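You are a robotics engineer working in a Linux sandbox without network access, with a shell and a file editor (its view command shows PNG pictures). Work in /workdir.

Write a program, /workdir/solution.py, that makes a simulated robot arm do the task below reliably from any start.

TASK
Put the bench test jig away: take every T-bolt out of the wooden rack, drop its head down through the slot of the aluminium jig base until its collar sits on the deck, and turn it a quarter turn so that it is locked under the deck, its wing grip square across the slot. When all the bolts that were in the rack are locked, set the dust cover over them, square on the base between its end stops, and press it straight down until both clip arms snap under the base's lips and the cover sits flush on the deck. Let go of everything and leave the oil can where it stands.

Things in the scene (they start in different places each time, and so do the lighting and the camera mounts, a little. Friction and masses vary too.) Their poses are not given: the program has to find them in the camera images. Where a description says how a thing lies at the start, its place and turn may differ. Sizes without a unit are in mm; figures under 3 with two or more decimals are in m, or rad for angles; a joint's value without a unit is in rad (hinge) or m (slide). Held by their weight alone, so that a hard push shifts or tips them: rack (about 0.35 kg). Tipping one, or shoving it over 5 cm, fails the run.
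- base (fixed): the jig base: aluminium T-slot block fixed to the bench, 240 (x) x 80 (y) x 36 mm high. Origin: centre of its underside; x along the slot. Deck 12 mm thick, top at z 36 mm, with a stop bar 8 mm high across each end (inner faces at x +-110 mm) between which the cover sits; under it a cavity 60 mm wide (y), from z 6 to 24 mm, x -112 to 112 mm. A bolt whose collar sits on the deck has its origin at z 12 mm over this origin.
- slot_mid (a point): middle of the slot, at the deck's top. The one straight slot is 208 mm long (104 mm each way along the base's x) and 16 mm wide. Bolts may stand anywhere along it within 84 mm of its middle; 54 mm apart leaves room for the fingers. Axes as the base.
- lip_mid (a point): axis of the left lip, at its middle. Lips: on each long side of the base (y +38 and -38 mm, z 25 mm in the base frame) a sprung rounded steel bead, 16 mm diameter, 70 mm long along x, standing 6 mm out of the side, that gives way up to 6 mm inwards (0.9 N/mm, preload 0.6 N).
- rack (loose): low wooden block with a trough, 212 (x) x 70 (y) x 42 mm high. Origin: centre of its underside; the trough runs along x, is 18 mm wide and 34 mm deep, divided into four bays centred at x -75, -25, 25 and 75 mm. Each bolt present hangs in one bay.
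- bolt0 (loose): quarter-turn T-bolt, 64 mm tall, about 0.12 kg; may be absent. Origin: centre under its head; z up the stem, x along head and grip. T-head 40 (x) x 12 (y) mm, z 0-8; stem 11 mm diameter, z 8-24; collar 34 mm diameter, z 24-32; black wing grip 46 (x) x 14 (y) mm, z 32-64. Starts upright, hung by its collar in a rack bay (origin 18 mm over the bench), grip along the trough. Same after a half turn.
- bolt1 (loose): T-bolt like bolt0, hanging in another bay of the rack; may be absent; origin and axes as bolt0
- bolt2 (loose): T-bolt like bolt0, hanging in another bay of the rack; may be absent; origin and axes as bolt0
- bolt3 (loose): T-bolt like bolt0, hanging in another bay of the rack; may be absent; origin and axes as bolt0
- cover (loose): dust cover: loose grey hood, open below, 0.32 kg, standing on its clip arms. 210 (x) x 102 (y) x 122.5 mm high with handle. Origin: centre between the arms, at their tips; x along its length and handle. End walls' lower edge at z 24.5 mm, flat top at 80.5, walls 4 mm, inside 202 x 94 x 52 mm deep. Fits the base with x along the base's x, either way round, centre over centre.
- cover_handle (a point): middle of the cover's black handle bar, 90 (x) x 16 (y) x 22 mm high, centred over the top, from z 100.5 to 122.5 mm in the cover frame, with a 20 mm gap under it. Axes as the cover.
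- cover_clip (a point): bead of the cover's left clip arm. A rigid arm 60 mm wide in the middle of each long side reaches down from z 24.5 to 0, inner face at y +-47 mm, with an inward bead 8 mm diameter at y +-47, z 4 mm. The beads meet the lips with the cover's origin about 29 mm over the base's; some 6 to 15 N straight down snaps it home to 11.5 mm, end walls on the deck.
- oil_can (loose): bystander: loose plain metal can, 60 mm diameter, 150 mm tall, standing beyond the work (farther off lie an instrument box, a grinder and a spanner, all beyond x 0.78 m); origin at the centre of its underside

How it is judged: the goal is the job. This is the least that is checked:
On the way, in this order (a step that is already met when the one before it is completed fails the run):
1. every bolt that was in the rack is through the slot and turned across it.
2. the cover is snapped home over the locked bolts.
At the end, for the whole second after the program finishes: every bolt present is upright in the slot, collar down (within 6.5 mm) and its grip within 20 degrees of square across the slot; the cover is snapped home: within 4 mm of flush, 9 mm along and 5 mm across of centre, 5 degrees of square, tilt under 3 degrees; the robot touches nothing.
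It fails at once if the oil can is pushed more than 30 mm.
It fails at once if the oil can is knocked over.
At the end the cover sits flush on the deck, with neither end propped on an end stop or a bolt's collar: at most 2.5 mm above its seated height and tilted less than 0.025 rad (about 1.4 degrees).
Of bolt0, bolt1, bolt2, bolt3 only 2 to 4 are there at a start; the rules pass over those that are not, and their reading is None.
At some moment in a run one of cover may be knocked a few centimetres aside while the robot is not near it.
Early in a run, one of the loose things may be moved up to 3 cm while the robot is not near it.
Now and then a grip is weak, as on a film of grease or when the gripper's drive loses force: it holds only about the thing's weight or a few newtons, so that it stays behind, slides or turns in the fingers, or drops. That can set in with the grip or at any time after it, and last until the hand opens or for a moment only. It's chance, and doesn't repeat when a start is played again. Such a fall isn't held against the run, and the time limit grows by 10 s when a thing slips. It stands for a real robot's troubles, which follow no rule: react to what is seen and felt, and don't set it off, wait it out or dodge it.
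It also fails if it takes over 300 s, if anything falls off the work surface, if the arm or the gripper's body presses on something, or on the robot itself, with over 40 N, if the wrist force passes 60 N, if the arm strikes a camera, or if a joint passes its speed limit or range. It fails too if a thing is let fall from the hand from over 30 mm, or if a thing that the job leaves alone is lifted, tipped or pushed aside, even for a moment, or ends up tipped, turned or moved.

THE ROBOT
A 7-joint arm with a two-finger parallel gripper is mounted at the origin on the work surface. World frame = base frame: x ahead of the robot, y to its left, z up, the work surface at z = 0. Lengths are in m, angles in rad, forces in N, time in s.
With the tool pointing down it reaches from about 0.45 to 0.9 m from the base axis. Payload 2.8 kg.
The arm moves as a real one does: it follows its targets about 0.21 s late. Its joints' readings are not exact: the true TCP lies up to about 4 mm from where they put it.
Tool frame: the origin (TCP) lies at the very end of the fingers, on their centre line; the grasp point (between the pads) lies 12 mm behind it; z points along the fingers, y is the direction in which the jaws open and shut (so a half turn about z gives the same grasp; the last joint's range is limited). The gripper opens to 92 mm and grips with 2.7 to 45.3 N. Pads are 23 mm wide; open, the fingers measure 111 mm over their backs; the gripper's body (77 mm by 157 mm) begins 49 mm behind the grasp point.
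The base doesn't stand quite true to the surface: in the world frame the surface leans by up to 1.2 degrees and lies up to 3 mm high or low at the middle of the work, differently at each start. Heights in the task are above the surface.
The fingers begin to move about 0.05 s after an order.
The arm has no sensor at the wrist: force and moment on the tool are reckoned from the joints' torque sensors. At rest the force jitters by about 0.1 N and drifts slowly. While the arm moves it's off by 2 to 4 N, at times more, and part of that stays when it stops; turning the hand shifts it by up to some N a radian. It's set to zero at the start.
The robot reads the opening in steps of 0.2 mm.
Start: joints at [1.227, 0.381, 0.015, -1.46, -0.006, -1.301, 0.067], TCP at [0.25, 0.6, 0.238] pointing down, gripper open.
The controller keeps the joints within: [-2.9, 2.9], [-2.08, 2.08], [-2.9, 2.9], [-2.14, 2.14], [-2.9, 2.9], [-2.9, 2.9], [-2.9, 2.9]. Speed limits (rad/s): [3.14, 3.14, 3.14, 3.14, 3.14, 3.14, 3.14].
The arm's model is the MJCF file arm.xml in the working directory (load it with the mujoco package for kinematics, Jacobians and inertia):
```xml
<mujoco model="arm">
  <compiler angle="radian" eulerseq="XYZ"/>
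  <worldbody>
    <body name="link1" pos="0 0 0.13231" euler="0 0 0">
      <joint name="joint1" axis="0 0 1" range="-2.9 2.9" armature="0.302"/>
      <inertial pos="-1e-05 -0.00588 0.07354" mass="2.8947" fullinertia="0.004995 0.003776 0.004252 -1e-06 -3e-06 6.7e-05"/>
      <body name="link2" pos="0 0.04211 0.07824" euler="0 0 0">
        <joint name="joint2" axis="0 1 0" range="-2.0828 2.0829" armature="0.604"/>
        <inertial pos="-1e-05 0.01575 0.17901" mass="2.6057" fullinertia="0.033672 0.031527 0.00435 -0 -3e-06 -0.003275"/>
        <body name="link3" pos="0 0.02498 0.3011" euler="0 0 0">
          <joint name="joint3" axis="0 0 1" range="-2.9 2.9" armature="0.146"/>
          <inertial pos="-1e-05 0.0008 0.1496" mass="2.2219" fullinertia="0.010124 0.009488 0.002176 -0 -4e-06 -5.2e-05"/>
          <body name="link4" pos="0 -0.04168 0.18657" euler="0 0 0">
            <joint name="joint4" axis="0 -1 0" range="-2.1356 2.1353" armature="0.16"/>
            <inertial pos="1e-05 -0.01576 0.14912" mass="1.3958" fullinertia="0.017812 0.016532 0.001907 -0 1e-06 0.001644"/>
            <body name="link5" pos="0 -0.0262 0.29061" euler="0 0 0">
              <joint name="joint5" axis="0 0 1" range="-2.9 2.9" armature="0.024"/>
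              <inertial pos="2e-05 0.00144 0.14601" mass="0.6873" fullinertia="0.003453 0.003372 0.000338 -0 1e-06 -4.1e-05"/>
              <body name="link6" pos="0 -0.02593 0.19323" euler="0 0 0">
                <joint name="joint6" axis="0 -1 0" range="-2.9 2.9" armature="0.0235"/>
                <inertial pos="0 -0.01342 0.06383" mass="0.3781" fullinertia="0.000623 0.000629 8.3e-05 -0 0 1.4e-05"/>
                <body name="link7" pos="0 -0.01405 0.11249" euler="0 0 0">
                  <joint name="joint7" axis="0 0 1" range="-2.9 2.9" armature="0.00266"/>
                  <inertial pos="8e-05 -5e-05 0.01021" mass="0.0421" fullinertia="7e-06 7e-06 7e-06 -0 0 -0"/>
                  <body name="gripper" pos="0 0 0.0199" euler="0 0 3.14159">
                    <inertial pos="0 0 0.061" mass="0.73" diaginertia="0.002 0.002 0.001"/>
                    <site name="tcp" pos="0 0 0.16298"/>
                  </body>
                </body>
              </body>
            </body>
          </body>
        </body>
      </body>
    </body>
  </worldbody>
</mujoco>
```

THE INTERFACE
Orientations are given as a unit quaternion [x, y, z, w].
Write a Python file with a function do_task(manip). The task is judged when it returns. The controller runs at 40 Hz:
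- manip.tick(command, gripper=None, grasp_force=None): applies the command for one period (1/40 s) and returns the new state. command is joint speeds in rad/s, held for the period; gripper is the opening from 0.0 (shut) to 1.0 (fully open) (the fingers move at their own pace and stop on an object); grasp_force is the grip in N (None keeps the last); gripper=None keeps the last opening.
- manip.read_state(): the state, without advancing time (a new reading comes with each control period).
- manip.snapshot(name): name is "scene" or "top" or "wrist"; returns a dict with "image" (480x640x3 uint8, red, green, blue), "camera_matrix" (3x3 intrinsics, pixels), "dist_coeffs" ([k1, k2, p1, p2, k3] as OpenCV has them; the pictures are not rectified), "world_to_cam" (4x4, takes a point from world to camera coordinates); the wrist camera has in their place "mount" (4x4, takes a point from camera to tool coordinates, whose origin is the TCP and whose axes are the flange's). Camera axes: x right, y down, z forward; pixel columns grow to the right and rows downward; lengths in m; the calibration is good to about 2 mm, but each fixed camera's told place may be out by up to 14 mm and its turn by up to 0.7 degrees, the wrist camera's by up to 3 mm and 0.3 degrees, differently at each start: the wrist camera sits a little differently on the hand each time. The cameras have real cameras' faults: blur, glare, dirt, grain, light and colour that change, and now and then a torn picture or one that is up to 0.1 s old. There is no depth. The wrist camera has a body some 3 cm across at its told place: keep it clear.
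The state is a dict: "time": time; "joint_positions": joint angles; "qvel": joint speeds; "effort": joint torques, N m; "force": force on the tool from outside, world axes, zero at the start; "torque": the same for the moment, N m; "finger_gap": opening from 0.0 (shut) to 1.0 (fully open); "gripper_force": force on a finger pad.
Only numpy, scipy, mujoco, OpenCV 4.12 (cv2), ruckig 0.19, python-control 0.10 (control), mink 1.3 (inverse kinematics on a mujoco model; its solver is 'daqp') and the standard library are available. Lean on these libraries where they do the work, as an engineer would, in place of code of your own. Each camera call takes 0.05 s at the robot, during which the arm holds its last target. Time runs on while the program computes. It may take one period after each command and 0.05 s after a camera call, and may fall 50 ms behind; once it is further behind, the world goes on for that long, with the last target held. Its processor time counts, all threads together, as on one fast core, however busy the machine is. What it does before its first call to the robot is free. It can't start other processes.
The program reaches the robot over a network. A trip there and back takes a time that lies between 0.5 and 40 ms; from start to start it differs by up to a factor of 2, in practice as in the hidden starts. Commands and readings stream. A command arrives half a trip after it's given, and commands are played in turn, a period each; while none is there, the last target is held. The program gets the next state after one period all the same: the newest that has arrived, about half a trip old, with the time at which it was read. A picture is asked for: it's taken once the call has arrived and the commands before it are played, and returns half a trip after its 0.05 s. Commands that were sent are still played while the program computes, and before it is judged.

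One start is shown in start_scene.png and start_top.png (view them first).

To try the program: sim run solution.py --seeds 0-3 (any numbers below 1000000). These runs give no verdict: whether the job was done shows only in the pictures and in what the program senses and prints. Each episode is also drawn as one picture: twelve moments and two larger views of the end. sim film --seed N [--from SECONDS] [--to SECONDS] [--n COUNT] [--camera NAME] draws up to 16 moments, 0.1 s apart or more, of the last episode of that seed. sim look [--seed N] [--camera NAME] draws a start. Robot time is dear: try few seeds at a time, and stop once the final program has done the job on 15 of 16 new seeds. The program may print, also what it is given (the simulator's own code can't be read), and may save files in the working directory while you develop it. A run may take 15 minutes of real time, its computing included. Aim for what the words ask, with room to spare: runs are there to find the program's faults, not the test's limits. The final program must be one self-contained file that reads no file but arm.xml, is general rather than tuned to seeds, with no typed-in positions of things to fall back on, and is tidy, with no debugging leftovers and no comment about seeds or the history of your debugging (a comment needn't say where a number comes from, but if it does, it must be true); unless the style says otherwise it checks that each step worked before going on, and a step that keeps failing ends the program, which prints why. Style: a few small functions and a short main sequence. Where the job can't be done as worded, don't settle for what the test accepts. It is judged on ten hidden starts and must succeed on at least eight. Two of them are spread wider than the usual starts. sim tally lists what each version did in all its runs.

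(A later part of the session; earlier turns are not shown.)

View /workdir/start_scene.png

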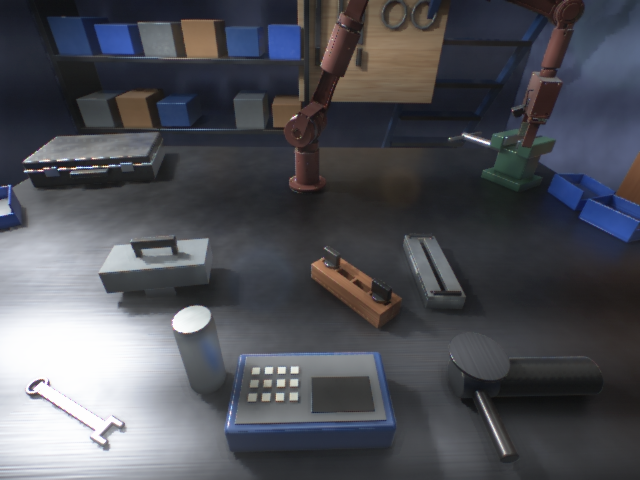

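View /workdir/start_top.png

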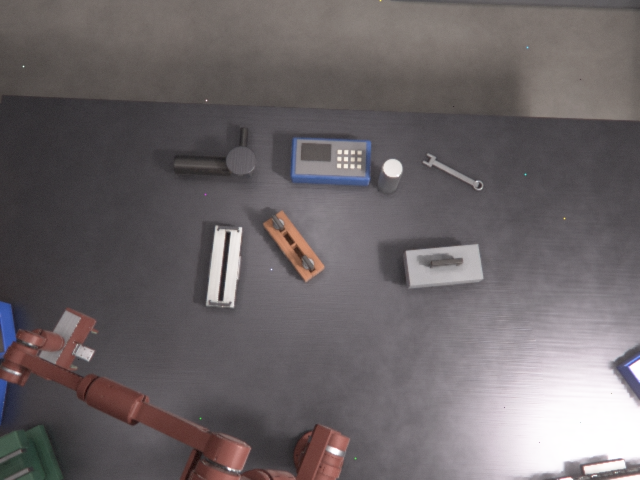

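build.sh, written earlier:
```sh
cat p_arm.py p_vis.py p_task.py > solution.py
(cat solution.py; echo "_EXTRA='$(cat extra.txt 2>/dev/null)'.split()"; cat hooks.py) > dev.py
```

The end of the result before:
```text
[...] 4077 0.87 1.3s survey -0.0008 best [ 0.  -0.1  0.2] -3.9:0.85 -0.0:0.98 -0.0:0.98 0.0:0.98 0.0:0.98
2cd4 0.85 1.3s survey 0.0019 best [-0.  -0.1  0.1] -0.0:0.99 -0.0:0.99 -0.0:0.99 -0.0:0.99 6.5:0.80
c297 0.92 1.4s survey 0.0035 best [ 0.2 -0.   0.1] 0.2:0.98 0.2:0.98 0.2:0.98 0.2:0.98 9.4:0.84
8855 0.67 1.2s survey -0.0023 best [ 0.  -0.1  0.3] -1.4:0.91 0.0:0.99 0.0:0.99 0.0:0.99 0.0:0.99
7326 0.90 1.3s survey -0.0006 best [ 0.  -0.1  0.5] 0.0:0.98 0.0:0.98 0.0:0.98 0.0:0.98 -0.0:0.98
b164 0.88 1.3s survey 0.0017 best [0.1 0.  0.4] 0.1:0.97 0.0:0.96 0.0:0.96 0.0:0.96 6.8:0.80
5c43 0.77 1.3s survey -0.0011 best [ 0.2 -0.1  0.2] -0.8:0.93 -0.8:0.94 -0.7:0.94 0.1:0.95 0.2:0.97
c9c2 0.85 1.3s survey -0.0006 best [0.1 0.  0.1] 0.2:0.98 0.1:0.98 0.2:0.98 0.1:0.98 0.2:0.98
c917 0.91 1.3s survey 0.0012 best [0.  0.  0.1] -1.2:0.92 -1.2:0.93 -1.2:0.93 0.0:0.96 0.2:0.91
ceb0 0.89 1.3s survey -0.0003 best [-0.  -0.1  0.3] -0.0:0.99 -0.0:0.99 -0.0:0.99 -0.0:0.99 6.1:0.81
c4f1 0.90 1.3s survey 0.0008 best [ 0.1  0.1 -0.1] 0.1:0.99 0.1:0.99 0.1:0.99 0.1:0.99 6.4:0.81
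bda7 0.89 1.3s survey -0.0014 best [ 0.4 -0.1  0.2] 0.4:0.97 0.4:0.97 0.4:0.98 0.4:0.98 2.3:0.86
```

```bash
cd /workdir && sh build.sh; md5sum solution.py; wc -l solution.py; sim run solution.py --seeds 109
```

```bash
cd /workdir && cat solution.py | sed -n 1,520p
```

```bash
cd /workdir && cat solution.py | sed -n 520,1000p; cat ends.py
```

```text
5dda8f2bc5e02a8af6190e7bd8e78461  solution.py
954 solution.py
seed 109: ran (127.17 s, 9.24 s of it while the program computed)
  peaks (forces smoothed over 0.04 s; joint_speed as a share of its limit): {'wrist_N': 25.09, 'joint_speed': 0.44}
  printed:
    Bolt 2: the grip weakened, so it was put back; looking again.
    Bolt 2: the grip weakened, so it was put back; looking again.
    Bolt 2: the grip weakened, so it was put back; looking again.
    Done: 2 bolts are locked and the cover is home.
seed 109 drawn, picture: /workdir/pics/film_52_109.png
1 run
```

```text
"""Lock the T-bolts of a rack into the jig base, then snap the dust cover over them.

Everything is found with the wrist camera, by fitting the parts' edges to its pictures.
Poses are 4x4 matrices in the world frame. A hand pose has its origin at the TCP, z up the
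fingers, x towards the camera and y across the jaws, so it is parallel to an upright part it grips.
"""
from collections import deque, namedtuple

import cv2
import mink
import mujoco
import numpy as np
import ruckig
from numpy.linalg import inv, norm
from scipy.ndimage import map_coordinates
from scipy.optimize import least_squares
from scipy.spatial.transform import Rotation

cv2.setNumThreads(1)

MM = 1e-3
DT = 1 / 40
OPENING = 92 * MM
GRIP_FORCE = 40.0
ELBOW_OUT = -1.2            # joint 3 with the elbow swung right out
SAFE_HEIGHT = 0.2           # of the TCP: the empty hand passes over everything
BAYS = np.array([-75, -25, 25, 75]) * MM
SEAT_SPACING = 47 * MM
SEAT_LIMIT = 79 * MM        # farthest a bolt is put from the slot's middle
BOLT_SEATED = 12 * MM       # heights of the parts' origins over the base's
COVER_SEATED = 11.5 * MM
BOLT_GRIP = 38 * MM         # heights of the TCP over a gripped part's origin
COVER_GRIP = 100 * MM
STANDING_PITCH = np.radians(60)  # of the hand as it sets a fallen bolt back on its head
BULK = {name: np.array(size) * MM for name, size in  # half length, half width, height with bolts or handle
        {"base": (120, 46, 76), "rack": (106, 35, 82), "cover": (105, 51, 123), "oil can": (30, 30, 150)}.items()}


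class StepFailed(Exception):
    """A step keeps failing and the job cannot go on."""


class Mishap(Exception):
    """A grip missed, slipped or did not do its work; the step is worth another try."""


# ---------------------------------------------------------------- geometry

def frame(xyz=(0, 0, 0), rotvec=(0, 0, 0)):
    pose = np.eye(4)
    pose[:3, :3] = Rotation.from_rotvec(rotvec).as_matrix()
    pose[:3, 3] = xyz
    return pose


def upright(xyz, yaw):
    return frame(xyz, (0, 0, yaw))


def pitched(pose, angle):
    return pose @ frame(rotvec=(0, angle, 0))


def raised(pose, rise):
    return frame((0, 0, rise)) @ pose


def apply(pose, points):
    return np.asarray(points) @ pose[:3, :3].T + pose[:3, 3]


def polar(radius, angle, height):
    return np.array([radius * np.cos(angle), radius * np.sin(angle), height])


def bearing(vector):
    return np.arctan2(vector[1], vector[0])


def yaw_of(pose):
    return bearing(pose[:, 0])


def tilt_of(pose):
    return np.arccos(np.clip(pose[2, 2], -1, 1))


def wrapped(angle, near=0.0, period=2 * np.pi):
    return near + (angle - near + period / 2) % period - period / 2


def outward(pose):
    """The pose or its half turn, whichever has x pointing away from the robot."""
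    return pose if pose[:2, 0] @ pose[:2, 3] >= 0 else pose @ upright((0, 0, 0), np.pi)


def squared(pose, base):
    """A nearly upright pose with its tilt replaced by the bench's, which the base shows best."""
    if tilt_of(pose) > np.radians(5):
        return pose
    local = inv(base) @ pose
    return base @ upright(local[:3, 3], yaw_of(local))


def distance_to(name, pose, points):
    """Distance of each point from the box that a thing takes up."""
    return norm(np.maximum(np.abs(apply(inv(pose), points)) - BULK[name], 0), axis=-1)


# ---------------------------------------------------------------- arm

FLIP = frame(rotvec=(np.pi, 0, 0))  # between a hand pose and the robot's tool frame


class Arm:
    """Moves the hand on arcs round the robot. The aim is (radius, bearing, height, yaw, pitch, roll, joint 3)."""

    def __init__(self, manip):
        self.manip = manip
        model = mujoco.MjModel.from_xml_path("arm.xml")
        model.jnt_range[3, 1] = -0.3  # the elbow never straightens
        self.plan, self.sensed = mink.Configuration(model), mink.Configuration(model)
        self.tool_task = mink.FrameTask("tcp", "site", position_cost=50.0, orientation_cost=1.0)
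        self.elbow_task = mink.PostureTask(model, cost=[0, 0, 5, 0, 0, 0, 0])
        self.limits = [mink.ConfigurationLimit(model, min_distance_from_limits=0.02)]
        self.mount = np.array(manip.snapshot("wrist")["mount"])
        self.state = manip.read_state()
        self.sent = np.array(self.state["joint_positions"])
        self.plan.update(self.sent)
        self.aim, self.rate = self.aim_for(self.tool() @ FLIP, self.sent[2]), np.zeros(7)
        self.trim, self.rests = np.zeros(7), 0
        self.loads = deque([0.0] * 4, maxlen=4)
        self.opening, self.squeeze = OPENING, GRIP_FORCE

    @staticmethod
    def aim_for(hand, elbow):
        yaw, pitch, roll = Rotation.from_matrix(hand[:3, :3]).as_euler("ZYX")
        angle = bearing(hand[:, 3])
        return np.array([norm(hand[:2, 3]), angle, hand[2, 3], wrapped(yaw, angle + 0.4 * elbow), pitch, roll, elbow])

    def hand(self):
        """The hand pose that is aimed at."""
        return frame(polar(*self.aim[:3]), Rotation.from_euler("ZYX", self.aim[3:6]).as_rotvec())

    def tool(self):
        """The tool pose by the joints' readings."""
        self.sensed.update(np.array(self.state["joint_positions"]))
        return self.sensed.get_transform_frame_to_world("tcp", "site").as_matrix()

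    def gap(self):
        return self.state["finger_gap"] * OPENING

    def empty(self):
        return self.gap() < 8 * MM

    def grip_weak(self):
        return self.state["gripper_force"] < 0.7 * self.squeeze

    def step(self):
        """One control period towards the aim; at the limit of reach the hand leans rather than misses its place."""
        self.tool_task.set_target(mink.SE3.from_matrix(self.hand() @ FLIP))
        widest = np.interp(self.aim[2], (0.1, 0.28), (ELBOW_OUT, -0.5))  # a high hand folds the arm up if swung more
        self.elbow_task.set_target(np.full(7, max(self.aim[6], widest)))
        for _ in range(2):
            speed = mink.solve_ik(self.plan, [self.tool_task, self.elbow_task], DT, "daqp",
                                  damping=1e-3, limits=self.limits)
            self.plan.integrate_inplace(speed, DT)
        command = np.clip((self.plan.q + self.trim - self.sent) / DT, -2.2, 2.2)
        self.sent = self.sent + command * DT
        self.state = self.manip.tick(command, self.opening / OPENING, self.squeeze)
        self.loads.append(self.state["force"][2])

    def wait(self, seconds):
        self.rate = np.zeros(7)
        for _ in range(round(seconds / DT)):
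            self.step()

    def settle(self):
        """Wait until the tool stands still."""
        self.wait(0.35)
        trail = deque(maxlen=8)
        for _ in range(60):
            self.step()
            trail.append(self.tool()[:3, 3])
            if len(trail) == 8 and np.ptp(trail, axis=0).max() < 0.25 * MM:
                return

    def move(self, hand, elbow=None, speed=0.3, until=None):
        """Move the hand to a pose; returns False if the condition `until` cut the move short."""
        request, path = ruckig.InputParameter(7), ruckig.Trajectory(7)
        request.current_position, request.current_velocity = list(self.aim), list(self.rate)
        request.target_position = list(self.aim_for(hand, self.aim[6] if elbow is None else elbow))
        request.max_velocity = [speed, speed / self.aim[0], speed, 1.3, 0.7, 0.7, 0.9]
        push = max(2 * speed, 0.6)
        request.max_acceleration = [push, push / 0.6, push, 3.0, 1.5, 1.5, 1.5]
        request.max_jerk = [5 * limit for limit in request.max_acceleration]
        request.synchronization = ruckig.Synchronization.Phase
        ruckig.Ruckig(7).calculate(request, path)
        for t in np.arange(DT, path.duration + DT, DT):
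            self.aim, self.rate, _ = map(np.array, path.at_time(min(t, path.duration)))
            self.step()
            if until and until():
                return False
        return True

    def rise_to(self, height, **how):
        return self.move(raised(self.hand(), max(height - self.aim[2], 0)), **how)

    def feel(self, hand, limit=7.0, speed=0.015):
        """Go down to a pose, or until something pushes back; returns the height of that contact, or None."""
        resting = np.mean(self.loads)

        def pressed():
            return np.mean(self.loads) - resting > limit

        self.move(hand, speed=speed, until=pressed)
        for _ in range(18):
            if pressed():
                self.aim[2] = self.tool()[2, 3]
                self.wait(0.3)
                return self.aim[2]
            self.wait(DT)
        return None

    def shut(self, squeeze=GRIP_FORCE):
        self.squeeze = squeeze
        return self.fingers(0)

    def fingers(self, opening):
        """Move the fingers and wait until they stop; returns the gap."""
        self.opening = opening
        self.wait(0.2)
        for _ in range(15):
            before = self.gap()
            self.wait(0.1)
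            if abs(self.gap() - before) < 0.3 * MM:
                break
        return self.gap()

    def look(self, hand, elbow=None):
        """A view from a pose. The rest in free air also shows the steady offset of the joints from their targets."""
        self.opening = OPENING
        self.move(hand, elbow, speed=0.45)
        self.settle()
        shots = [self.manip.snapshot("wrist") for _ in range(3)]
        self.step()
        self.rests += 1
        self.trim += max(1 / self.rests, 0.25) * (self.plan.q - self.state["joint_positions"])
        return make_view(shots, self.tool(), self.mount, self.gap())


def elbow_for(points):
    """Joint 3 for working at some points: swinging the elbow out brings the hand closer to the robot."""
    return float(np.clip((norm(np.atleast_2d(points)[:, :2], axis=1).min() - 0.48) / 0.064, ELBOW_OUT, 0))


def pitch_for(pose):
    """How far the hand must lean outwards to reach a pose that is too close even with the elbow swung out."""
    along = max(pose[:2, 0] @ pose[:2, 3] / norm(pose[:2, 3]), 0.5)
    return float(np.clip((0.395 - norm(pose[:2, 3])) / (0.295 * along), 0, 0.35))


# ---------------------------------------------------------------- shapes

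Shape = namedtuple("Shape", "name points tangents solids rest")


def line(a, b, step=5):
    a, b = np.array(a, float), np.array(b, float)
    count = max(2, round(norm(b - a) / step))
    points = a + np.outer((np.arange(count) + 0.5) / count, b - a)
    return np.hstack([points, np.tile((b - a) / norm(b - a), (count, 1))])


def sides(x0, x1, y, z, step=5):
    return np.vstack([line((x0, s * y, z), (x1, s * y, z), step) for s in (-1, 1)])


def ends(x, y, z, step=5):
    return np.vstack([line((s * x, -y, z), (s * x, y, z), step) for s in (-1, 1)])


def ring(radius, z, count=32):
    a = np.arange(count) * 2 * np.pi / count
    return np.c_[radius * np.cos(a), radius * np.sin(a), z + 0 * a, -np.sin(a), np.cos(a), 0 * a]


def shape(name, edges, solids=(), rest=None):
    """Edge samples (point, tangent) and the boxes that hide them (half length, half width, bottom, top), in mm.

    A part that does not stand upright has `rest`, its pose over the spot where it lies.
    """
    edges = np.vstack(edges)
    boxes = [np.array([(-x, -y, z0), (x, y, z1)]) * MM for x, y, z0, z1 in solids]
    return Shape(name, edges[:, :3] * MM, edges[:, 3:], boxes, rest)


def leaning_bolt(degrees):
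    """A bolt with its head sunk in the trough or the slot and its collar's rim on their edges."""
    lean = np.radians(degrees)
    wing = [line((23, s * 7, 33), (23, s * 7, 63), 3) for s in (-1, 1)] + [line((23, -6, 32), (23, 6, 32), 3)]
    collar = [ring(17, 32)[np.r_[-9:-2, 3:10]], ring(17, 24)[np.r_[-7:8]]]
    rest = frame((0, 0, 10 * MM * np.sin(lean)), (0, -lean, 0)) @ frame((0, 0, -24 * MM))
    return shape(f"bolt leaning {degrees} degrees", [sides(-21, 21, 7, 64, 3), ends(23, 5, 64, 3), *wing, *collar],
                 rest=rest)


BASE = shape("base", [sides(-118, -38, 40, 36), sides(38, 118, 40, 36), sides(-102, 102, 8, 36),
                      ends(104, 6, 36, 2), ends(110, 21, 36, 3),  # the slot's ends and the stop bars' feet
                      *[line((x, s * 32, 36), (x, s * 39, 36), 1.5) for x in (-120, 120) for s in (-1, 1)]])
RACK = shape("rack", [sides(-104, 104, 35, 42), ends(106, 33, 42, 3)])
COVER = shape("cover", [sides(-103, 103, 51, 80.5), ends(105, 49, 80.5),
                        sides(-42, 42, 8, 122.5, 4), ends(45, 6, 122.5, 3)], [(45, 8, 100.5, 122.5)])
BOLT = shape("bolt", [sides(-21, 21, 6.8, 64, 3), ends(22.5, 5, 64, 2.5), ring(16.6, 32)],  # inside its bevels
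             [(22.5, 6.8, 32, 64)])
FLAT_TILT = np.pi / 2 + np.arctan(10 / 32)  # lying flat, a bolt rests on its collar's rim and its grip's top edge
FLAT_BOLT = shape("bolt lying flat",
                  [line((-21, 7, 64), (21, 7, 64), 3), line((-19, 6, 8), (19, 6, 8), 3),
                   line((-19, -6, 0), (19, -6, 0), 3), ring(17, 24)[2:15], ring(17, 32)[3:14],
                   *[line((s * x, y, z0), (s * x, y, z1), 3) for s in (-1, 1)
                     for x, y, z0, z1 in ((23, 7, 33, 63), (20, 6, 0, 8), (5.5, 0, 11, 23))]],
                  rest=frame((0, 30 * MM, 26 * MM), (FLAT_TILT, 0, 0)))
EDGEWISE_BOLT = shape("bolt lying on a wing",
                      [*[line((x, -6, z), (x, 6, z), 2) for x, z in ((23, 64), (23, 32), (20, 8), (20, 0))],
                       *[ring(17, z, 48)[np.r_[-11:-3, 4:12]] for z in (24, 32)],
                       *[line((x, s * y, z0), (x, s * y, z1), 2) for s in (-1, 1)
                         for x, y, z0, z1 in ((23, 7, 33, 63), (20, 6, 0, 8), (0, 5.5, 10, 22), (0, 17, 24, 32))]],
                      rest=frame((32 * MM, 0, 23 * MM), (0, -np.pi / 2, 0)))
INVERTED_BOLT = shape("bolt upside down", [sides(-18, 18, 5.8, 0, 3), ends(19.5, 4, 0, 2), ring(16.6, 24)],
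                      [(19.5, 5.8, 0, 8)], rest=frame((0, 0, 64 * MM), (np.pi, 0, 0)))
LEANING_BOLTS = tuple(leaning_bolt(degrees) for degrees in (25, 45, 65))
CAN = shape("oil can", [ring(28, 150)])


# ---------------------------------------------------------------- vision

View = namedtuple("View", "image free matrix tool mount")


def pixels(view, points, mount=None):
    camera = view.tool @ (view.mount if mount is None else mount)
    rays = (points - camera[:3, 3]) @ camera[:3, :3] @ view.matrix.T
    return rays[..., :2] / rays[..., 2:]


def sample(image, uv, order=1):
    return map_coordinates(image, [uv[..., 1], uv[..., 0]], order=order)


def blank_out(view, points, margin=8):
    """Mark the outline of some world points, with a margin in pixels, as hidden."""
    hull = cv2.convexHull(np.clip(pixels(view, points), -2000, 2000).astype(np.int32))
    cv2.fillConvexPoly(view.free, hull, 0)
    cv2.polylines(view.free, [hull], True, 0, 2 * margin)


def make_view(shots, tool, mount, gap):
    """A rectified median of several pictures, with the parts hidden by the gripper marked."""
    matrix = np.array(shots[0]["camera_matrix"])
    image = np.median([s["image"] for s in shots], axis=0).astype(np.float32)
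    image = cv2.undistort(image, matrix, np.array(shots[0]["dist_coeffs"]))
    free = np.zeros(image.shape[:2], np.uint8)
    free[6:-6, 6:-6] = 1
    view = View(image, free, matrix, tool, mount)
    blank_out(view, apply(tool, [(x, y, -0.055) for x in (-0.06, 0.006) for y in (-0.09, 0.09)]))
    finger = np.array([(x, y, z) for x in (-12, 12) for y, z in ((0, 0), (6, 0), (0, -50), (20, -50))]) * MM
    for side in (-1, 1):
        blank_out(view, apply(tool, (finger + (0, gap / 2, 0)) * (1, side, 1)))
    return view


def edge_map(views, corner, size, cell, height):
    """Edge direction (as a doubled angle) and strength over a level plane, averaged over the views."""
    total, count = 0, 0
    for view in views:
        to_camera = inv(view.tool @ view.mount)[:3]
        warp = view.matrix @ to_camera @ [[cell, 0, corner[0]], [0, cell, corner[1]], [0, 0, height], [0, 0, 1]]
        flags = cv2.INTER_LINEAR | cv2.WARP_INVERSE_MAP
        plan = cv2.warpPerspective(cv2.GaussianBlur(np.sqrt(view.image), (0, 0), 0.8), warp, size, flags=flags)
        seen = cv2.erode(cv2.warpPerspective(view.free, warp, size, flags=flags), np.ones((5, 5)))[..., None]
        gx, gy = (cv2.Sobel(plan, cv2.CV_32F, *d, scale=1 / 8) for d in ((1, 0), (0, 1)))
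        xx, yy, xy = (cv2.GaussianBlur(m.mean(2), (0, 0), 0.7) for m in (gx * gx, gy * gy, gx * gy))
        total = total + seen * np.dstack([xx - yy, 2 * xy]) / (xx + yy + 0.06)[..., None]
        count = count + seen
    return (total / np.maximum(count, 1)).astype(np.float32)


def new_edges(views, before, *plane):
    """The edge map without the edges that earlier views show as well."""
    edges = edge_map(views, *plane)
    if before:
        old = cv2.dilate(norm(edge_map(before, *plane), axis=2), np.ones((2, 2)))
        edges *= np.clip(1.3 - 1.5 * old, 0, 1)[..., None]
    return edges


def search(views, part, centre, span, cell=2.5 * MM, allowed=None, before=(), yaws=None):
    """The resting pose within centre +- span whose edges match best, and its score (1 is perfect)."""
    rest, sweep = (np.eye(4), np.pi) if part.rest is None else (part.rest, 2 * np.pi)
    points, tangents = apply(rest, part.points), part.tangents @ rest[:3, :3].T
    reach = int(norm(points[:, :2], axis=1).max() / cell) + 2
    half = (np.broadcast_to(span, 2) / cell).astype(int)
    corner, size = centre[:2] - (half + reach) * cell, tuple(2 * (half + reach) + 1)
    layer = np.rint(points[:, 2] / (10 * MM))
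    layers = [(layer == k, new_edges(views, before, corner, size, cell, centre[2] + points[layer == k, 2].mean()))
              for k in set(layer)]
    grid = centre[:2] + (np.dstack(np.meshgrid(*map(np.arange, 2 * half + 1))) - half) * cell
    weight = (allowed(np.dstack([grid, np.full(grid.shape[:2], centre[2])])) if allowed else 1) / len(points)
    best, found = -1, None
    for yaw in yaws or np.arange(0, sweep, 1.5 / reach):
        cells = np.rint(apply(upright((0, 0, 0), yaw), points)[:, :2] / cell).astype(int) + reach
        doubled = 2 * (np.arctan2(tangents[:, 1], tangents[:, 0]) + yaw)
        score = 0
        for these, edges in layers:
            template = np.zeros((2 * reach + 1, 2 * reach + 1, 2), np.float32)
            np.add.at(template, (cells[these, 1], cells[these, 0]), -np.c_[np.cos(doubled), np.sin(doubled)][these])
            score = score + weight * cv2.matchTemplate(edges, template, cv2.TM_CCORR)
        if score.max() > best:
            best, place = score.max(), grid.reshape(-1, 2)[score.argmax()]
            found = upright((*place, centre[2]), yaw)
    return outward(found) if part.rest is None else found @ rest, best


def visible(view, part, pose):
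    """Which edge samples are in the picture and hidden neither by the part itself nor by the gripper."""
    eye = (inv(pose) @ view.tool @ view.mount)[:3, 3]
    shown = sample(view.free, pixels(view, apply(pose, part.points)), order=0) > 0
    for box in part.solids:
        cuts = (box[:, None] - part.points) / (eye - part.points + 1e-12)
        shown &= cuts.max(0).min(1) < np.maximum(cuts.min(0).max(1), 0) + 0.01
    return shown


def match_edges(view, part, pose, radius):
    """For each visible sample the strongest edge within some pixels across it: points, pixels, normals, weights."""
    shown = visible(view, part, pose)
    points = part.points[shown]
    uv = pixels(view, apply(pose, points))
    along = pixels(view, apply(pose, points + MM * part.tangents[shown])) - uv
    along /= norm(along, axis=1, keepdims=True)
    normal = along[:, ::-1] * (1, -1)
    offsets = np.arange(-radius - 1, radius + 1.01, 0.25)
    strip = uv[:, None, None] + offsets[:, None, None] * normal[:, None, None] \
        + np.arange(-2, 3)[:, None] * along[:, None, None]
    profile = np.sqrt(np.stack([sample(view.image[..., c], strip).mean(2) for c in range(3)]))
    slope, offsets = norm(profile[..., 6:] - profile[..., :-6], axis=0), offsets[3:-3]
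    peaks = (slope[:, 1:-1] >= slope[:, :-2]) & (slope[:, 1:-1] > slope[:, 2:])
    merit = peaks * slope[:, 1:-1] * np.exp(-0.5 * (offsets[1:-1] / radius) ** 2)
    weight = np.clip((merit.max(1, initial=0) - 0.3) / 0.7, 0, 1)
    return points, uv + offsets[1:-1][merit.argmax(1), None] * normal, normal, weight


def fit(views, part, guess, doubt, radii=(7, 4, 2.5, 2), calibrate=False):
    """Refine a pose on the pictures' edges; doubt is the guess's error along and about the part's axes (mm, degrees).

    Returns the pose, the share of the visible edges that support it, and the camera mount (refined if asked).
    """
    scale = np.r_[doubt, [2, 2, 2, 0.2, 0.2, 0.2]] * np.tile(np.repeat([MM, np.pi / 180], 3), 2)
    told = views[0].mount

    def unpack(x):
        x = np.pad(x, (0, 12 - len(x))) * scale
        return guess @ frame(x[:3], x[3:6]), told @ frame(x[6:9], x[9:])

    def misses(x):
        pose, mount = unpack(x)
        return np.concatenate([((pixels(view, apply(pose, points), mount) - uv) * normal).sum(1)
                               for view, (points, uv, normal, _) in zip(views, matches)])

    def residuals(x):
        return np.r_[weights * np.arcsinh(misses(x) / soft) * soft, x]

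    x = np.zeros(12 if calibrate else 6)
    for radius in radii:
        pose, mount = unpack(x)
        matches = [match_edges(view._replace(mount=mount), part, pose, radius) for view in views]
        weights, soft = np.concatenate([m[3] for m in matches]), radius / 4
        x = least_squares(residuals, x, max_nfev=8).x
    support = np.sum(weights * (np.abs(misses(x)) < 1.5)) / max(len(weights), 15)
    pose, mount = unpack(x)
    return pose, support, mount


# ---------------------------------------------------------------- finding things

def survey(arm):
    """Three high views that take in the whole work area."""
    angles = np.array([0.5, 0, -0.5]) * (1 if arm.aim[1] > 0 else -1)
    arm.rise_to(SAFE_HEIGHT)
    return [arm.look(upright(polar(0.65, angle, 0.44), angle), 0) for angle in angles]


def find(views, part, things):
    """Rough pose of a part anywhere in the work area, away from the other things."""
    def allowed(points):
        return np.prod([distance_to(name, pose, points) > 0.01
                        for name, pose in things.items() if name != part.name], axis=0)

    middle, span = ((0.76, 0, 0), (0.1, 0.5)) if part is CAN else ((0.53, 0, 0), (0.25, 0.54))
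    rough, _ = search(views, part, np.array(middle), span, allowed=allowed)
    pose, support, _ = fit(views, part, rough, (4, 4, 6, 0.7, 0.7, 2))
    if support < 0.3 and part is not CAN:
        raise StepFailed(f"cannot find the {part.name}")
    return pose


def relocate(arm, part, things, height, working=(0,), rises=(0,), tilt=0.7):
    """Measure a loose part from straight above, following it if it has been moved; returns the view of it.

    The arm takes the posture it needs for the `working` places along the part, so that its errors stay the same.
    """
    arm.rise_to(SAFE_HEIGHT)
    aside, floor = 0, things[part.name][2, 3]
    for attempt in range(5):
        known = outward(upright((*things[part.name][:2, 3], floor), yaw_of(things[part.name])))
        view = arm.look(known @ frame((-0.012, aside, height)), elbow_for(apply(known, np.outer(working, (1, 0, 0)))))
        guesses = [search([view], part, known[:3, 3] + (0, 0, rise), 0.1)[0] for rise in rises]
        pose, support, _ = max((fit([view], part, guess, (5, 5, 5 + tilt, tilt, tilt, 2), (12, 7, 4, 2.5, 2))
                                for guess in guesses), key=lambda result: result[1])
        if support > (0.6 if tilt_of(pose) < np.radians(3) else 0.8):
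```

```text
        if support > (0.6 if tilt_of(pose) < np.radians(3) else 0.8):
            things[part.name] = pose
            shift = inv(known) @ pose
            if attempt > 1 or (norm(shift[:2, 3]) < 0.015 and abs(yaw_of(shift)) < 0.15):
                return view
        else:
            aside = 0.04 if aside <= 0 else -0.04  # out of the glare
            if support < 0.45 or attempt == 1:
                things[part.name] = find(survey(arm), part, things)
    raise StepFailed(f"cannot see the {part.name} clearly")


def measure_base(arm, base, elbow):
    """The base's exact pose. Turning the hand above it also shows how the camera really sits on the hand."""
    views = [arm.look(base @ upright((0, 0, height), turn), elbow)
             for turn, height in ((np.pi / 2, 0.21), (-np.pi / 2, 0.21), (0, 0.21), (0, 0.12))]
    fits = [fit(views, BASE, base @ frame((x * MM, 0, 0)), (5, 5, 5, 0.7, 0.7, 1), (12, 8, 5, 3, 2), calibrate=True)
            for x in (-10, -5, 0, 5, 10)]  # the parallel edges at the base's ends are easily mistaken for one another
    base, support, arm.mount = max(fits, key=lambda result: result[1])
    if support < 0.5:
        raise StepFailed("cannot measure the base")
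    return base


def woodiness(view, rack, x, y, z):
    """How orange the picture is on both sides of the trough, y and z mm out and up, near a place along the rack."""
    spots = apply(rack, [(x + dx * MM, side * y * MM, z * MM) for dx in range(-6, 7, 2) for side in (-1, 1)])
    red, blue = (sample(view.image[..., c], pixels(view, spots)) for c in (0, 2))
    return np.median((red - blue) / (red + blue + 1))


def bolts_in_rack(arm, things, least_support=0.0):
    """Poses of the bolts that hang in the rack, where their grey collars hide the wood beside the trough."""
    view = relocate(arm, RACK, things, 0.22, working=BAYS)
    rack, bolts = things["rack"], []
    for x in BAYS:
        pose, support, _ = fit([view], BOLT, rack @ frame((x, 0, 18 * MM)), (2, 1.5, 1, 0.5, 0.5, 3), (5, 3, 2))
        bare = woodiness(view, rack, x, 13, 50) / max(woodiness(view, rack, x, 27, 42), 0.02)
        if support > max(bare + 0.25, least_support):
            bolts.append(pose)
    return bolts


# ---------------------------------------------------------------- gripping and carrying

def let_go(arm):
    if arm.opening == 0:
        arm.fingers(max(arm.gap(), 14 * MM) + 22 * MM)
    arm.rise_to(SAFE_HEIGHT)


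def back_off(arm, what, mishap):
    """Report a mishap and withdraw; returns the point where it happened."""
    print(f"{what}: {mishap}; looking again.")
    point = arm.tool()[:3, 3]
    let_go(arm)
    return point


def grasp(arm, hand, width, opening):
    """Come down along the fingers and shut them on something of a known width."""
    arm.opening = opening
    above = hand @ frame((0, 0, 0.036))
    arm.move(raised(above, max(arm.aim[2] - above[2, 3] - 0.09, 0)))
    arm.move(above)
    arm.settle()
    if arm.feel(hand, limit=8, speed=0.03) is not None or abs(arm.shut() - width) > 1.5 * MM:
        raise Mishap("the grip missed")


def move_holding(arm, hand, elbow=None, speed=0.15):
    if not arm.move(hand, elbow, speed, until=arm.empty):
        raise Mishap("it slipped out of the fingers")


def carry_height(start, goal, radius, things):
    """How high the underside of a load of some radius must be to pass over everything near its way."""
    way = [polar(*place) for place in np.linspace(*[(norm(p[:2]), bearing(p), 0) for p in (start, goal)], 30)]
    return 0.02 + max([0.06] + [pose[2, 3] + BULK[name][2] for name, pose in things.items()
                                if distance_to(name, pose, way).min() < radius + 0.04])


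def carry(arm, goal, hang, radius, things, elbow, speed=0.3):
    """Lift what is held, which hangs so far below the TCP, and bring it over a goal.

    If the grip is felt to weaken during the lift, the load is put back where it came from.
    """
    start = arm.hand()
    height = max(hang + carry_height(start[:3, 3], goal[:3, 3], radius, things), start[2, 3] + 0.04)
    if not arm.rise_to(height, speed=0.15, until=arm.grip_weak):
        move_holding(arm, raised(start, min(arm.aim[2] - start[2, 3], 0.03)))
        arm.feel(raised(start, 2 * MM), speed=0.03)
        raise Mishap("the grip weakened, so it was put back")
    move_holding(arm, raised(goal, height - goal[2, 3]), elbow, speed)


# ---------------------------------------------------------------- fallen bolts

def hand_clearance(hands, things):
    """Least distance from the gripper's body, the camera and the wrist to any of the things, over some hand poses."""
    body = [(x, y, z) for x in (-39, 0, 39) for y in (-79, -40, 0, 40, 79) for z in (61, 110)]
    outline = np.array(body + [(85, 0, 130), (40, 0, 200), (40, 0, 290), (-40, 0, 200), (-40, 0, 290)]) * MM
    return min(distance_to(name, pose, apply(hand, outline)).min() for hand in hands for name, pose in things.items())


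def bench_height(base, point):
    return base[2, 3] - base[:2, 2] @ (point[:2] - base[:2, 3])


def clear_spot(things):
    """The place on the bench with most room to stand a bolt up; x is where the lying bolt's head should point."""
    spots = []
    for angle in np.linspace(-1.05, 1.05, 15):
        point = polar(0.55, angle, bench_height(things["base"], polar(0.55, angle, 0)))
        spots += [upright(point, angle + side * np.pi / 2) for side in (-1, 1)]

    def room(spot):
        standing = pitched(upright(spot[:3, 3] + (0, 0, 0.045), bearing(spot[:, 3])), STANDING_PITCH)
        return hand_clearance([spot, pitched(spot, STANDING_PITCH - FLAT_TILT), standing], things)

    return max(spots, key=room)


def hide_known(views, cover, bolts):
    """Blank out what could pass for a stray bolt: the cover's handle and the bolts that are accounted for."""
    handle = apply(cover, COVER.points[COVER.points[:, 2] > COVER_GRIP])
    for view in views:
        for points in [handle] + [apply(bolt, BOLT.points) for bolt in bolts]:
            blank_out(view, points, margin=3)


def stray_guesses(views, things, centre, span, cell, before=()):
    """Likely (pose, score, shape) of a dropped bolt, best first: on the bench, on a thing, or hanging in one."""
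    def on_bench(points):
        return np.prod([distance_to(name, pose, points) > 0.005 for name, pose in things.items()], axis=0)

    any_way = (BOLT, FLAT_BOLT, EDGEWISE_BOLT, INVERTED_BOLT)
    middle = np.array([*centre[:2], bench_height(things["base"], centre)])
    found = [(*search(views, part, middle, span, cell, on_bench, before), part) for part in any_way]
    ledges = [("base", any_way, 36, False), ("base", LEANING_BOLTS, 36, True), ("base", (BOLT,), 12, False),
              ("rack", any_way, 42, False), ("rack", LEANING_BOLTS, 42, True), ("rack", (BOLT,), 18, True),
              ("cover", any_way, 80.5, False)]
    for name, shapes, top, in_groove in ledges:
        pose = things[name]

        def on_ledge(points):
            centred = np.abs(apply(inv(pose), points)[..., 1]) < 4 * MM
            return (distance_to(name, pose, points) < 0.005) & (centred | (not in_groove))

        if distance_to(name, pose, middle) < np.max(span):
            place, extent = (pose[:3, 3], 0.12) if np.max(span) > 0.12 else (middle, span)
            place = np.array([*place[:2], pose[2, 3] + top * MM])
            for yaws in ([yaw_of(pose)], [yaw_of(pose) + np.pi]) if in_groove else (None,):
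                found += [(*search(views, part, place, extent, cell, on_ledge, before, yaws), part) for part in shapes]
    return sorted(found, key=lambda guess: -guess[1])


def stray_near(arm, things, point, others):
    """Pose of a stray bolt within a few centimetres of a point, or None; `others` are the bolts accounted for."""
    arm.rise_to(SAFE_HEIGHT)
    over = upright((*point[:2], SAFE_HEIGHT), bearing(point))
    views = [arm.look(over @ frame((-0.03, y, 0)), elbow_for(point)) for y in (-0.025, 0.025)]
    hide_known(views, things["cover"], others)
    best, stray = 0.67, None
    for rough, _, part in stray_guesses(views, things, point, 0.06, 1.5 * MM):
        pose, support, _ = fit(views, part, rough, (3, 3, 4, 5, 8, 5), (10, 6, 4, 2.5))
        support -= 0.12 * (part is INVERTED_BOLT)  # an upright bolt looks much like one upside down
        support += 0.07 * (part is FLAT_BOLT)      # a flat black grip shows faint edges on the dark bench
        if support > best:
            best, stray = support, pose
    return stray


def find_stray(arm, things, near, others, before):
    """Pose of a bolt that was dropped or left near a point; if it has rolled off, the whole bench is searched."""
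    bolt = stray_near(arm, things, near, others)
    if bolt is not None:
        return bolt
    views = survey(arm)
    things["cover"] = find(views, COVER, things)
    hide_known(views, things["cover"], others)
    visited = []
    for rough, _, _ in stray_guesses(views, things, np.array([0.55, 0, 0]), (0.3, 0.62), 2.5 * MM, before):
        point = apply(rough, (0, 0, 0.032))
        if len(visited) < 4 and all(norm((point - other)[:2]) > 0.03 for other in visited):
            visited.append(point)
            bolt = stray_near(arm, things, point, others)
            if bolt is not None:
                return bolt
    raise StepFailed("cannot find the bolt that was dropped")


def grasp_fallen(arm, hand, width):
    """Grip a lying bolt by its wings, with the fingertips just off whatever it lies on."""
    arm.opening = width + 18 * MM
    arm.move(raised(hand, arm.aim[2] - hand[2, 3]))
    arm.move(raised(hand, 0.035), speed=0.15)
    arm.settle()
    floor = arm.feel(raised(hand, -0.014), limit=6, speed=0.025)
    arm.move(raised(arm.hand(), 2.5 * MM))
    arm.wait(0.3)
    if (floor is not None and floor > hand[2, 3] + 8 * MM) or abs(arm.shut() - width) > 4 * MM:
        raise Mishap("the grip missed")


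def set_down(arm, hand):
    """Lower a held bolt onto the bench, where the hand will be about at a pose, and back off along the fingers."""
    move_holding(arm, raised(hand, 0.025))
    arm.settle()
    arm.feel(raised(hand, -0.015), limit=6, speed=0.02)
    arm.fingers(arm.gap() + 24 * MM)
    arm.move(arm.hand() @ frame((0, 0, 0.06)), speed=0.15)


def plan_regrasp(things, bolt):
    """The next move towards getting a fallen bolt upright: (hand pose to grip it, width, hand pose to set it down).

    An upside-down bolt is tipped over, a lying one is laid at a clear spot, and one that lies there is stood up.
    """
    spot = clear_spot(things)
    leaning = pitched(upright(spot[:3, 3] + (0, 0, 49 * MM), bearing(spot[:, 3])), STANDING_PITCH)
    if tilt_of(bolt) > np.radians(150):
        return outward(upright(apply(bolt, (0, 0, 4 * MM)), yaw_of(bolt))), 12 * MM, leaning
    edgewise = abs(bolt[2, 0]) > abs(bolt[2, 1])
    tilt, width, level = (np.pi / 2, 14 * MM, 23 * MM) if edgewise else (FLAT_TILT, 46 * MM, 11 * MM)
    lying = upright(apply(bolt, (0, 0, 49 * MM)), bearing(-bolt[:, 2]))
    shift = inv(spot) @ lying
    if norm(shift[:2, 3]) < 0.04 and abs(yaw_of(shift)) < 0.6:
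        return pitched(lying, STANDING_PITCH - tilt), width, leaning
    hands = [pitched(outward(lying), pitch) for pitch in (pitch_for(outward(lying)), 0.35, -0.35, 0.7, -0.7)]
    hands = [hand for hand in hands if hand[:2, 2] @ hand[:2, 3] > -0.2 * norm(hand[:2, 3])]  # none leaning inwards
    hand = max(hands, key=lambda pose: min(hand_clearance([pose], things), 0.01))
    return hand, width, raised(spot, level) @ inv(lying) @ hand


def recover_bolt(arm, things, near, others, before):
    """Pose of a dropped bolt, once it stands upright again."""
    for _ in range(6):
        bolt = find_stray(arm, things, near, others, before)
        if tilt_of(bolt) < np.radians(18):
            return outward(bolt)
        hand, width, goal = plan_regrasp(things, bolt)
        try:
            grasp_fallen(arm, hand, width)
            carry(arm, upright(goal[:3, 3], yaw_of(goal)), 0.05, 0.06, things, 0)
            set_down(arm, goal)
            near = goal[:3, 3]
        except Mishap as mishap:
            near = back_off(arm, "Fallen bolt", mishap)
    raise StepFailed("cannot stand the dropped bolt up")


# ---------------------------------------------------------------- bolts

def plan_seats(base, count, can):
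    """Places along the slot, nearest first, that keep the hand clear of the oil can and within easy reach."""
    row = (np.arange(count) - (count - 1) / 2) * SEAT_SPACING

    def merit(shift):
        points = apply(base, np.outer(row + shift, (1, 0, 0)))[:, :2]
        clear = norm(points - can[:2, 3], axis=1).min() - 0.15
        reach = norm(points, axis=1).min() - 0.47
        return 10 * min(clear, 0) + min(reach, 0) - 0.1 * abs(shift)

    return row + max(np.linspace(-1, 1, 41) * (SEAT_LIMIT - row[-1]), key=merit)


def insert(arm, seated):
    """Lower the held bolt through the slot; returns how far above the hand pose `seated` its collar landed."""
    for aside in np.array([0, 1.5, -1.5, 3, -3]) * MM:
        hand = seated @ frame((0, aside, 0))
        move_holding(arm, raised(hand, 32 * MM))
        arm.settle()
        arm.feel(raised(hand, -10 * MM))
        excess = arm.aim[2] - seated[2, 3]
        if arm.empty():
            raise Mishap("it slipped out of the fingers")
        if excess < 17 * MM:  # a head that lands on the deck stops 24 mm early
            return excess
    raise StepFailed("the bolt does not enter the slot")


def turn_across(arm, hand, base):
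    """Turn the bolt between the open fingers square to the slot, holding it lightly so that it can centre itself."""
    if arm.feel(hand, speed=0.03) is not None:
        return
    arm.shut(squeeze=8.0)
    if arm.empty():
        raise Mishap("it is not in its seat")
    centre = arm.aim[1] + 0.4 * arm.aim[6]
    across = wrapped(yaw_of(base) + np.pi / 2, 0.9 * arm.aim[3] + 0.1 * centre, np.pi)
    if not arm.move(hand @ upright((0, 0, 0), across - arm.aim[3]), until=lambda: arm.gap() > 19 * MM):
        arm.move(hand)  # the bolt is jammed and prises the fingers apart
    arm.wait(0.6)
    arm.fingers(26 * MM)


def seat_bolt(arm, things, bolt, seat, elbow):
    """Take an upright bolt to its seat and turn it; returns the error that touch showed in the deck's height."""
    base, grip = things["base"], frame((0, 0, BOLT_GRIP))
    pitch = max(pitch_for(bolt), pitch_for(seat))
    seated = pitched(seat @ grip, pitch)
    grasp(arm, pitched(squared(bolt @ grip, base), pitch), 14 * MM, 36 * MM)
    carry(arm, seated, BOLT_GRIP, 0.03, things, elbow)
    excess = insert(arm, seated)
    arm.fingers(24 * MM)
    turn_across(arm, raised(seat @ grip, 1.5 * MM), base)
    return excess


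def turn_from_slot(bolt, base):
    return abs(wrapped(yaw_of(inv(base) @ bolt), 0, np.pi))


def is_seated(bolt, base):
    x, y, z = (inv(base) @ bolt)[:3, 3]
    return abs(x) < 100 * MM and abs(y) < 5 * MM and abs(z - BOLT_SEATED) < 7 * MM


def inspect_seat(arm, seat, base):
    """Pose of the bolt that sits on its collar near a seat."""
    arm.rise_to(seat[2, 3] + 0.12)
    for back in (0.05, 0.02):
        view = arm.look(seat @ frame((-back, 0, 0.16)))
        rough, _ = search([view], BOLT, seat[:3, 3], 0.016, MM)
        pose, support, _ = fit([view], BOLT, rough, (2, 2, 3, 1, 1, 4), (5, 3, 2))
        if support > 0.65 and is_seated(pose, base):
            return pose
    raise Mishap("it is not seen in its seat")


def confirm_locked(arm, seat, base):
    """Pose of the bolt in a seat, once it is seen square across the slot; it is turned further if it is not."""
    for _ in range(3):
        pose = inspect_seat(arm, seat, base)
        if turn_from_slot(pose, base) > np.radians(80):
            return pose
        hand = outward(squared(pose @ frame((0, 0, BOLT_GRIP)), base))
        hand = raised(hand, seat[2, 3] - pose[2, 3] + 1.5 * MM)
        arm.opening = 28 * MM
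        arm.move(raised(hand, 0.05))
        arm.settle()
        turn_across(arm, hand, base)
    raise StepFailed("a bolt does not turn across the slot")


def lock_bolts(arm, things, first_views):
    """Lock the rack's bolts in the slot and correct the base's height by their touch; returns their number."""
    count = len(bolts_in_rack(arm, things))
    if count == 0:
        raise StepFailed("no bolts seen in the rack")
    seats = plan_seats(things["base"], count, things["oil can"])
    elbow = elbow_for(apply(things["base"], np.outer(seats, (1, 0, 0))))
    base = things["base"] = measure_base(arm, things["base"], elbow)
    locked, deck_errors, lost_at = [], [0.0], None
    for _ in range(count + 6):
        racked = bolts_in_rack(arm, things, 0.0 if lost_at is None else 0.55)
        if len(racked) + len(locked) < count:
            near = things["rack"][:3, 3] if lost_at is None else lost_at
            bolt = recover_bolt(arm, things, near, racked + locked, first_views)
        else:
            bolt = racked[0]
        x = max([seats[len(locked)]] + [(inv(base) @ pose)[0, 3] + 42 * MM for pose in locked])
        seat = base @ frame((min(x, SEAT_LIMIT), 0, BOLT_SEATED))
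        try:
            if not (is_seated(bolt, base) and turn_from_slot(bolt, base) > 0.15):  # never pull on a caught head
                deck_errors.append(seat_bolt(arm, things, bolt, seat, elbow))
            locked.append(confirm_locked(arm, seat, base))
            lost_at = None
        except Mishap as mishap:
            lost_at = back_off(arm, f"Bolt {len(locked) + 1}", mishap)
        if len(locked) == count:
            things["base"] = raised(base, np.clip(np.median(deck_errors), -4 * MM, 4 * MM))
            return count
    raise StepFailed(f"only {len(locked)} of {count} bolts could be locked")


# ---------------------------------------------------------------- cover

def cover_is_home(cover, base):
    local = inv(base @ frame((0, 0, COVER_SEATED))) @ cover
    return (np.all(np.abs(local[:3, 3]) < np.array([6.5, 4, 3]) * MM) and tilt_of(local) < np.radians(1.4)
            and abs(wrapped(yaw_of(local), 0, np.pi)) < np.radians(3))


def propped_end(cover, base):
    """+1 or -1 if the cover is on the base with that end of it resting on a stop bar, else 0."""
    local = inv(base) @ cover
    on_base = norm(local[:2, 3]) < 15 * MM and local[2, 3] < COVER_SEATED + 8 * MM
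    return -np.sign(local[0, 2]) if on_base and abs(local[0, 2]) > np.radians(1.2) else 0


def place_cover(arm, things):
    """Carry the cover to the base and press it down until it stops."""
    base, grip = things["base"], frame((0, 0, COVER_GRIP))
    home = base @ frame((0, 0, COVER_SEATED)) @ grip
    others = {name: pose for name, pose in things.items() if name != "cover"}
    handle = things["cover"] @ grip
    grasp(arm, handle if propped_end(things["cover"], base) else squared(handle, base), 16 * MM, 50 * MM)
    carry(arm, home, COVER_GRIP, 0.12, others, elbow_for(base[:3, 3]), speed=0.25)
    move_holding(arm, home @ frame((0, 0, 0.05)))
    arm.settle()
    arm.feel(home @ frame((0, 0, -0.024)), limit=22, speed=0.02)  # far enough even if the fingers slide
    let_go(arm)


def fit_cover(arm, things):
    """Put the cover on until it is seen to sit flush."""
    relocate(arm, COVER, things, 0.27)
    for _ in range(5):
        base = things["base"]
        try:
            place_cover(arm, things)
            left_at = base[:3, 3]
        except Mishap as mishap:
            left_at = back_off(arm, "Cover", mishap)
        things["cover"] = upright((*left_at[:2], bench_height(base, left_at)), arm.aim[3])
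        relocate(arm, COVER, things, 0.28, rises=(0.008, 0.035, 0.06), tilt=8)
        if cover_is_home(things["cover"], base):
            return
        things["base"] = base @ frame((-3 * MM * propped_end(things["cover"], base), 0, 0))
    raise StepFailed("the cover does not seat on the base")


def do_task(manip):
    arm, things = Arm(manip), {}
    try:
        views = survey(arm)
        for part in (BASE, COVER, RACK, CAN):
            things[part.name] = find(views, part, things)
        count = lock_bolts(arm, things, views)
        fit_cover(arm, things)
        print(f"Done: {count} bolts are locked and the cover is home.")
    except StepFailed as failure:
        print("Stopped:", failure)
import cv2,sys,numpy as np
ims=[cv2.resize(cv2.imread(f)[675:],None,fx=.8,fy=.8,interpolation=cv2.INTER_AREA) for f in sys.argv[1:]]
while len(ims)%2: ims.append(ims[0]*0)
cv2.imwrite('m.png',np.vstack([np.hstack(ims[i:i+2]) for i in range(0,len(ims),2)]))
```

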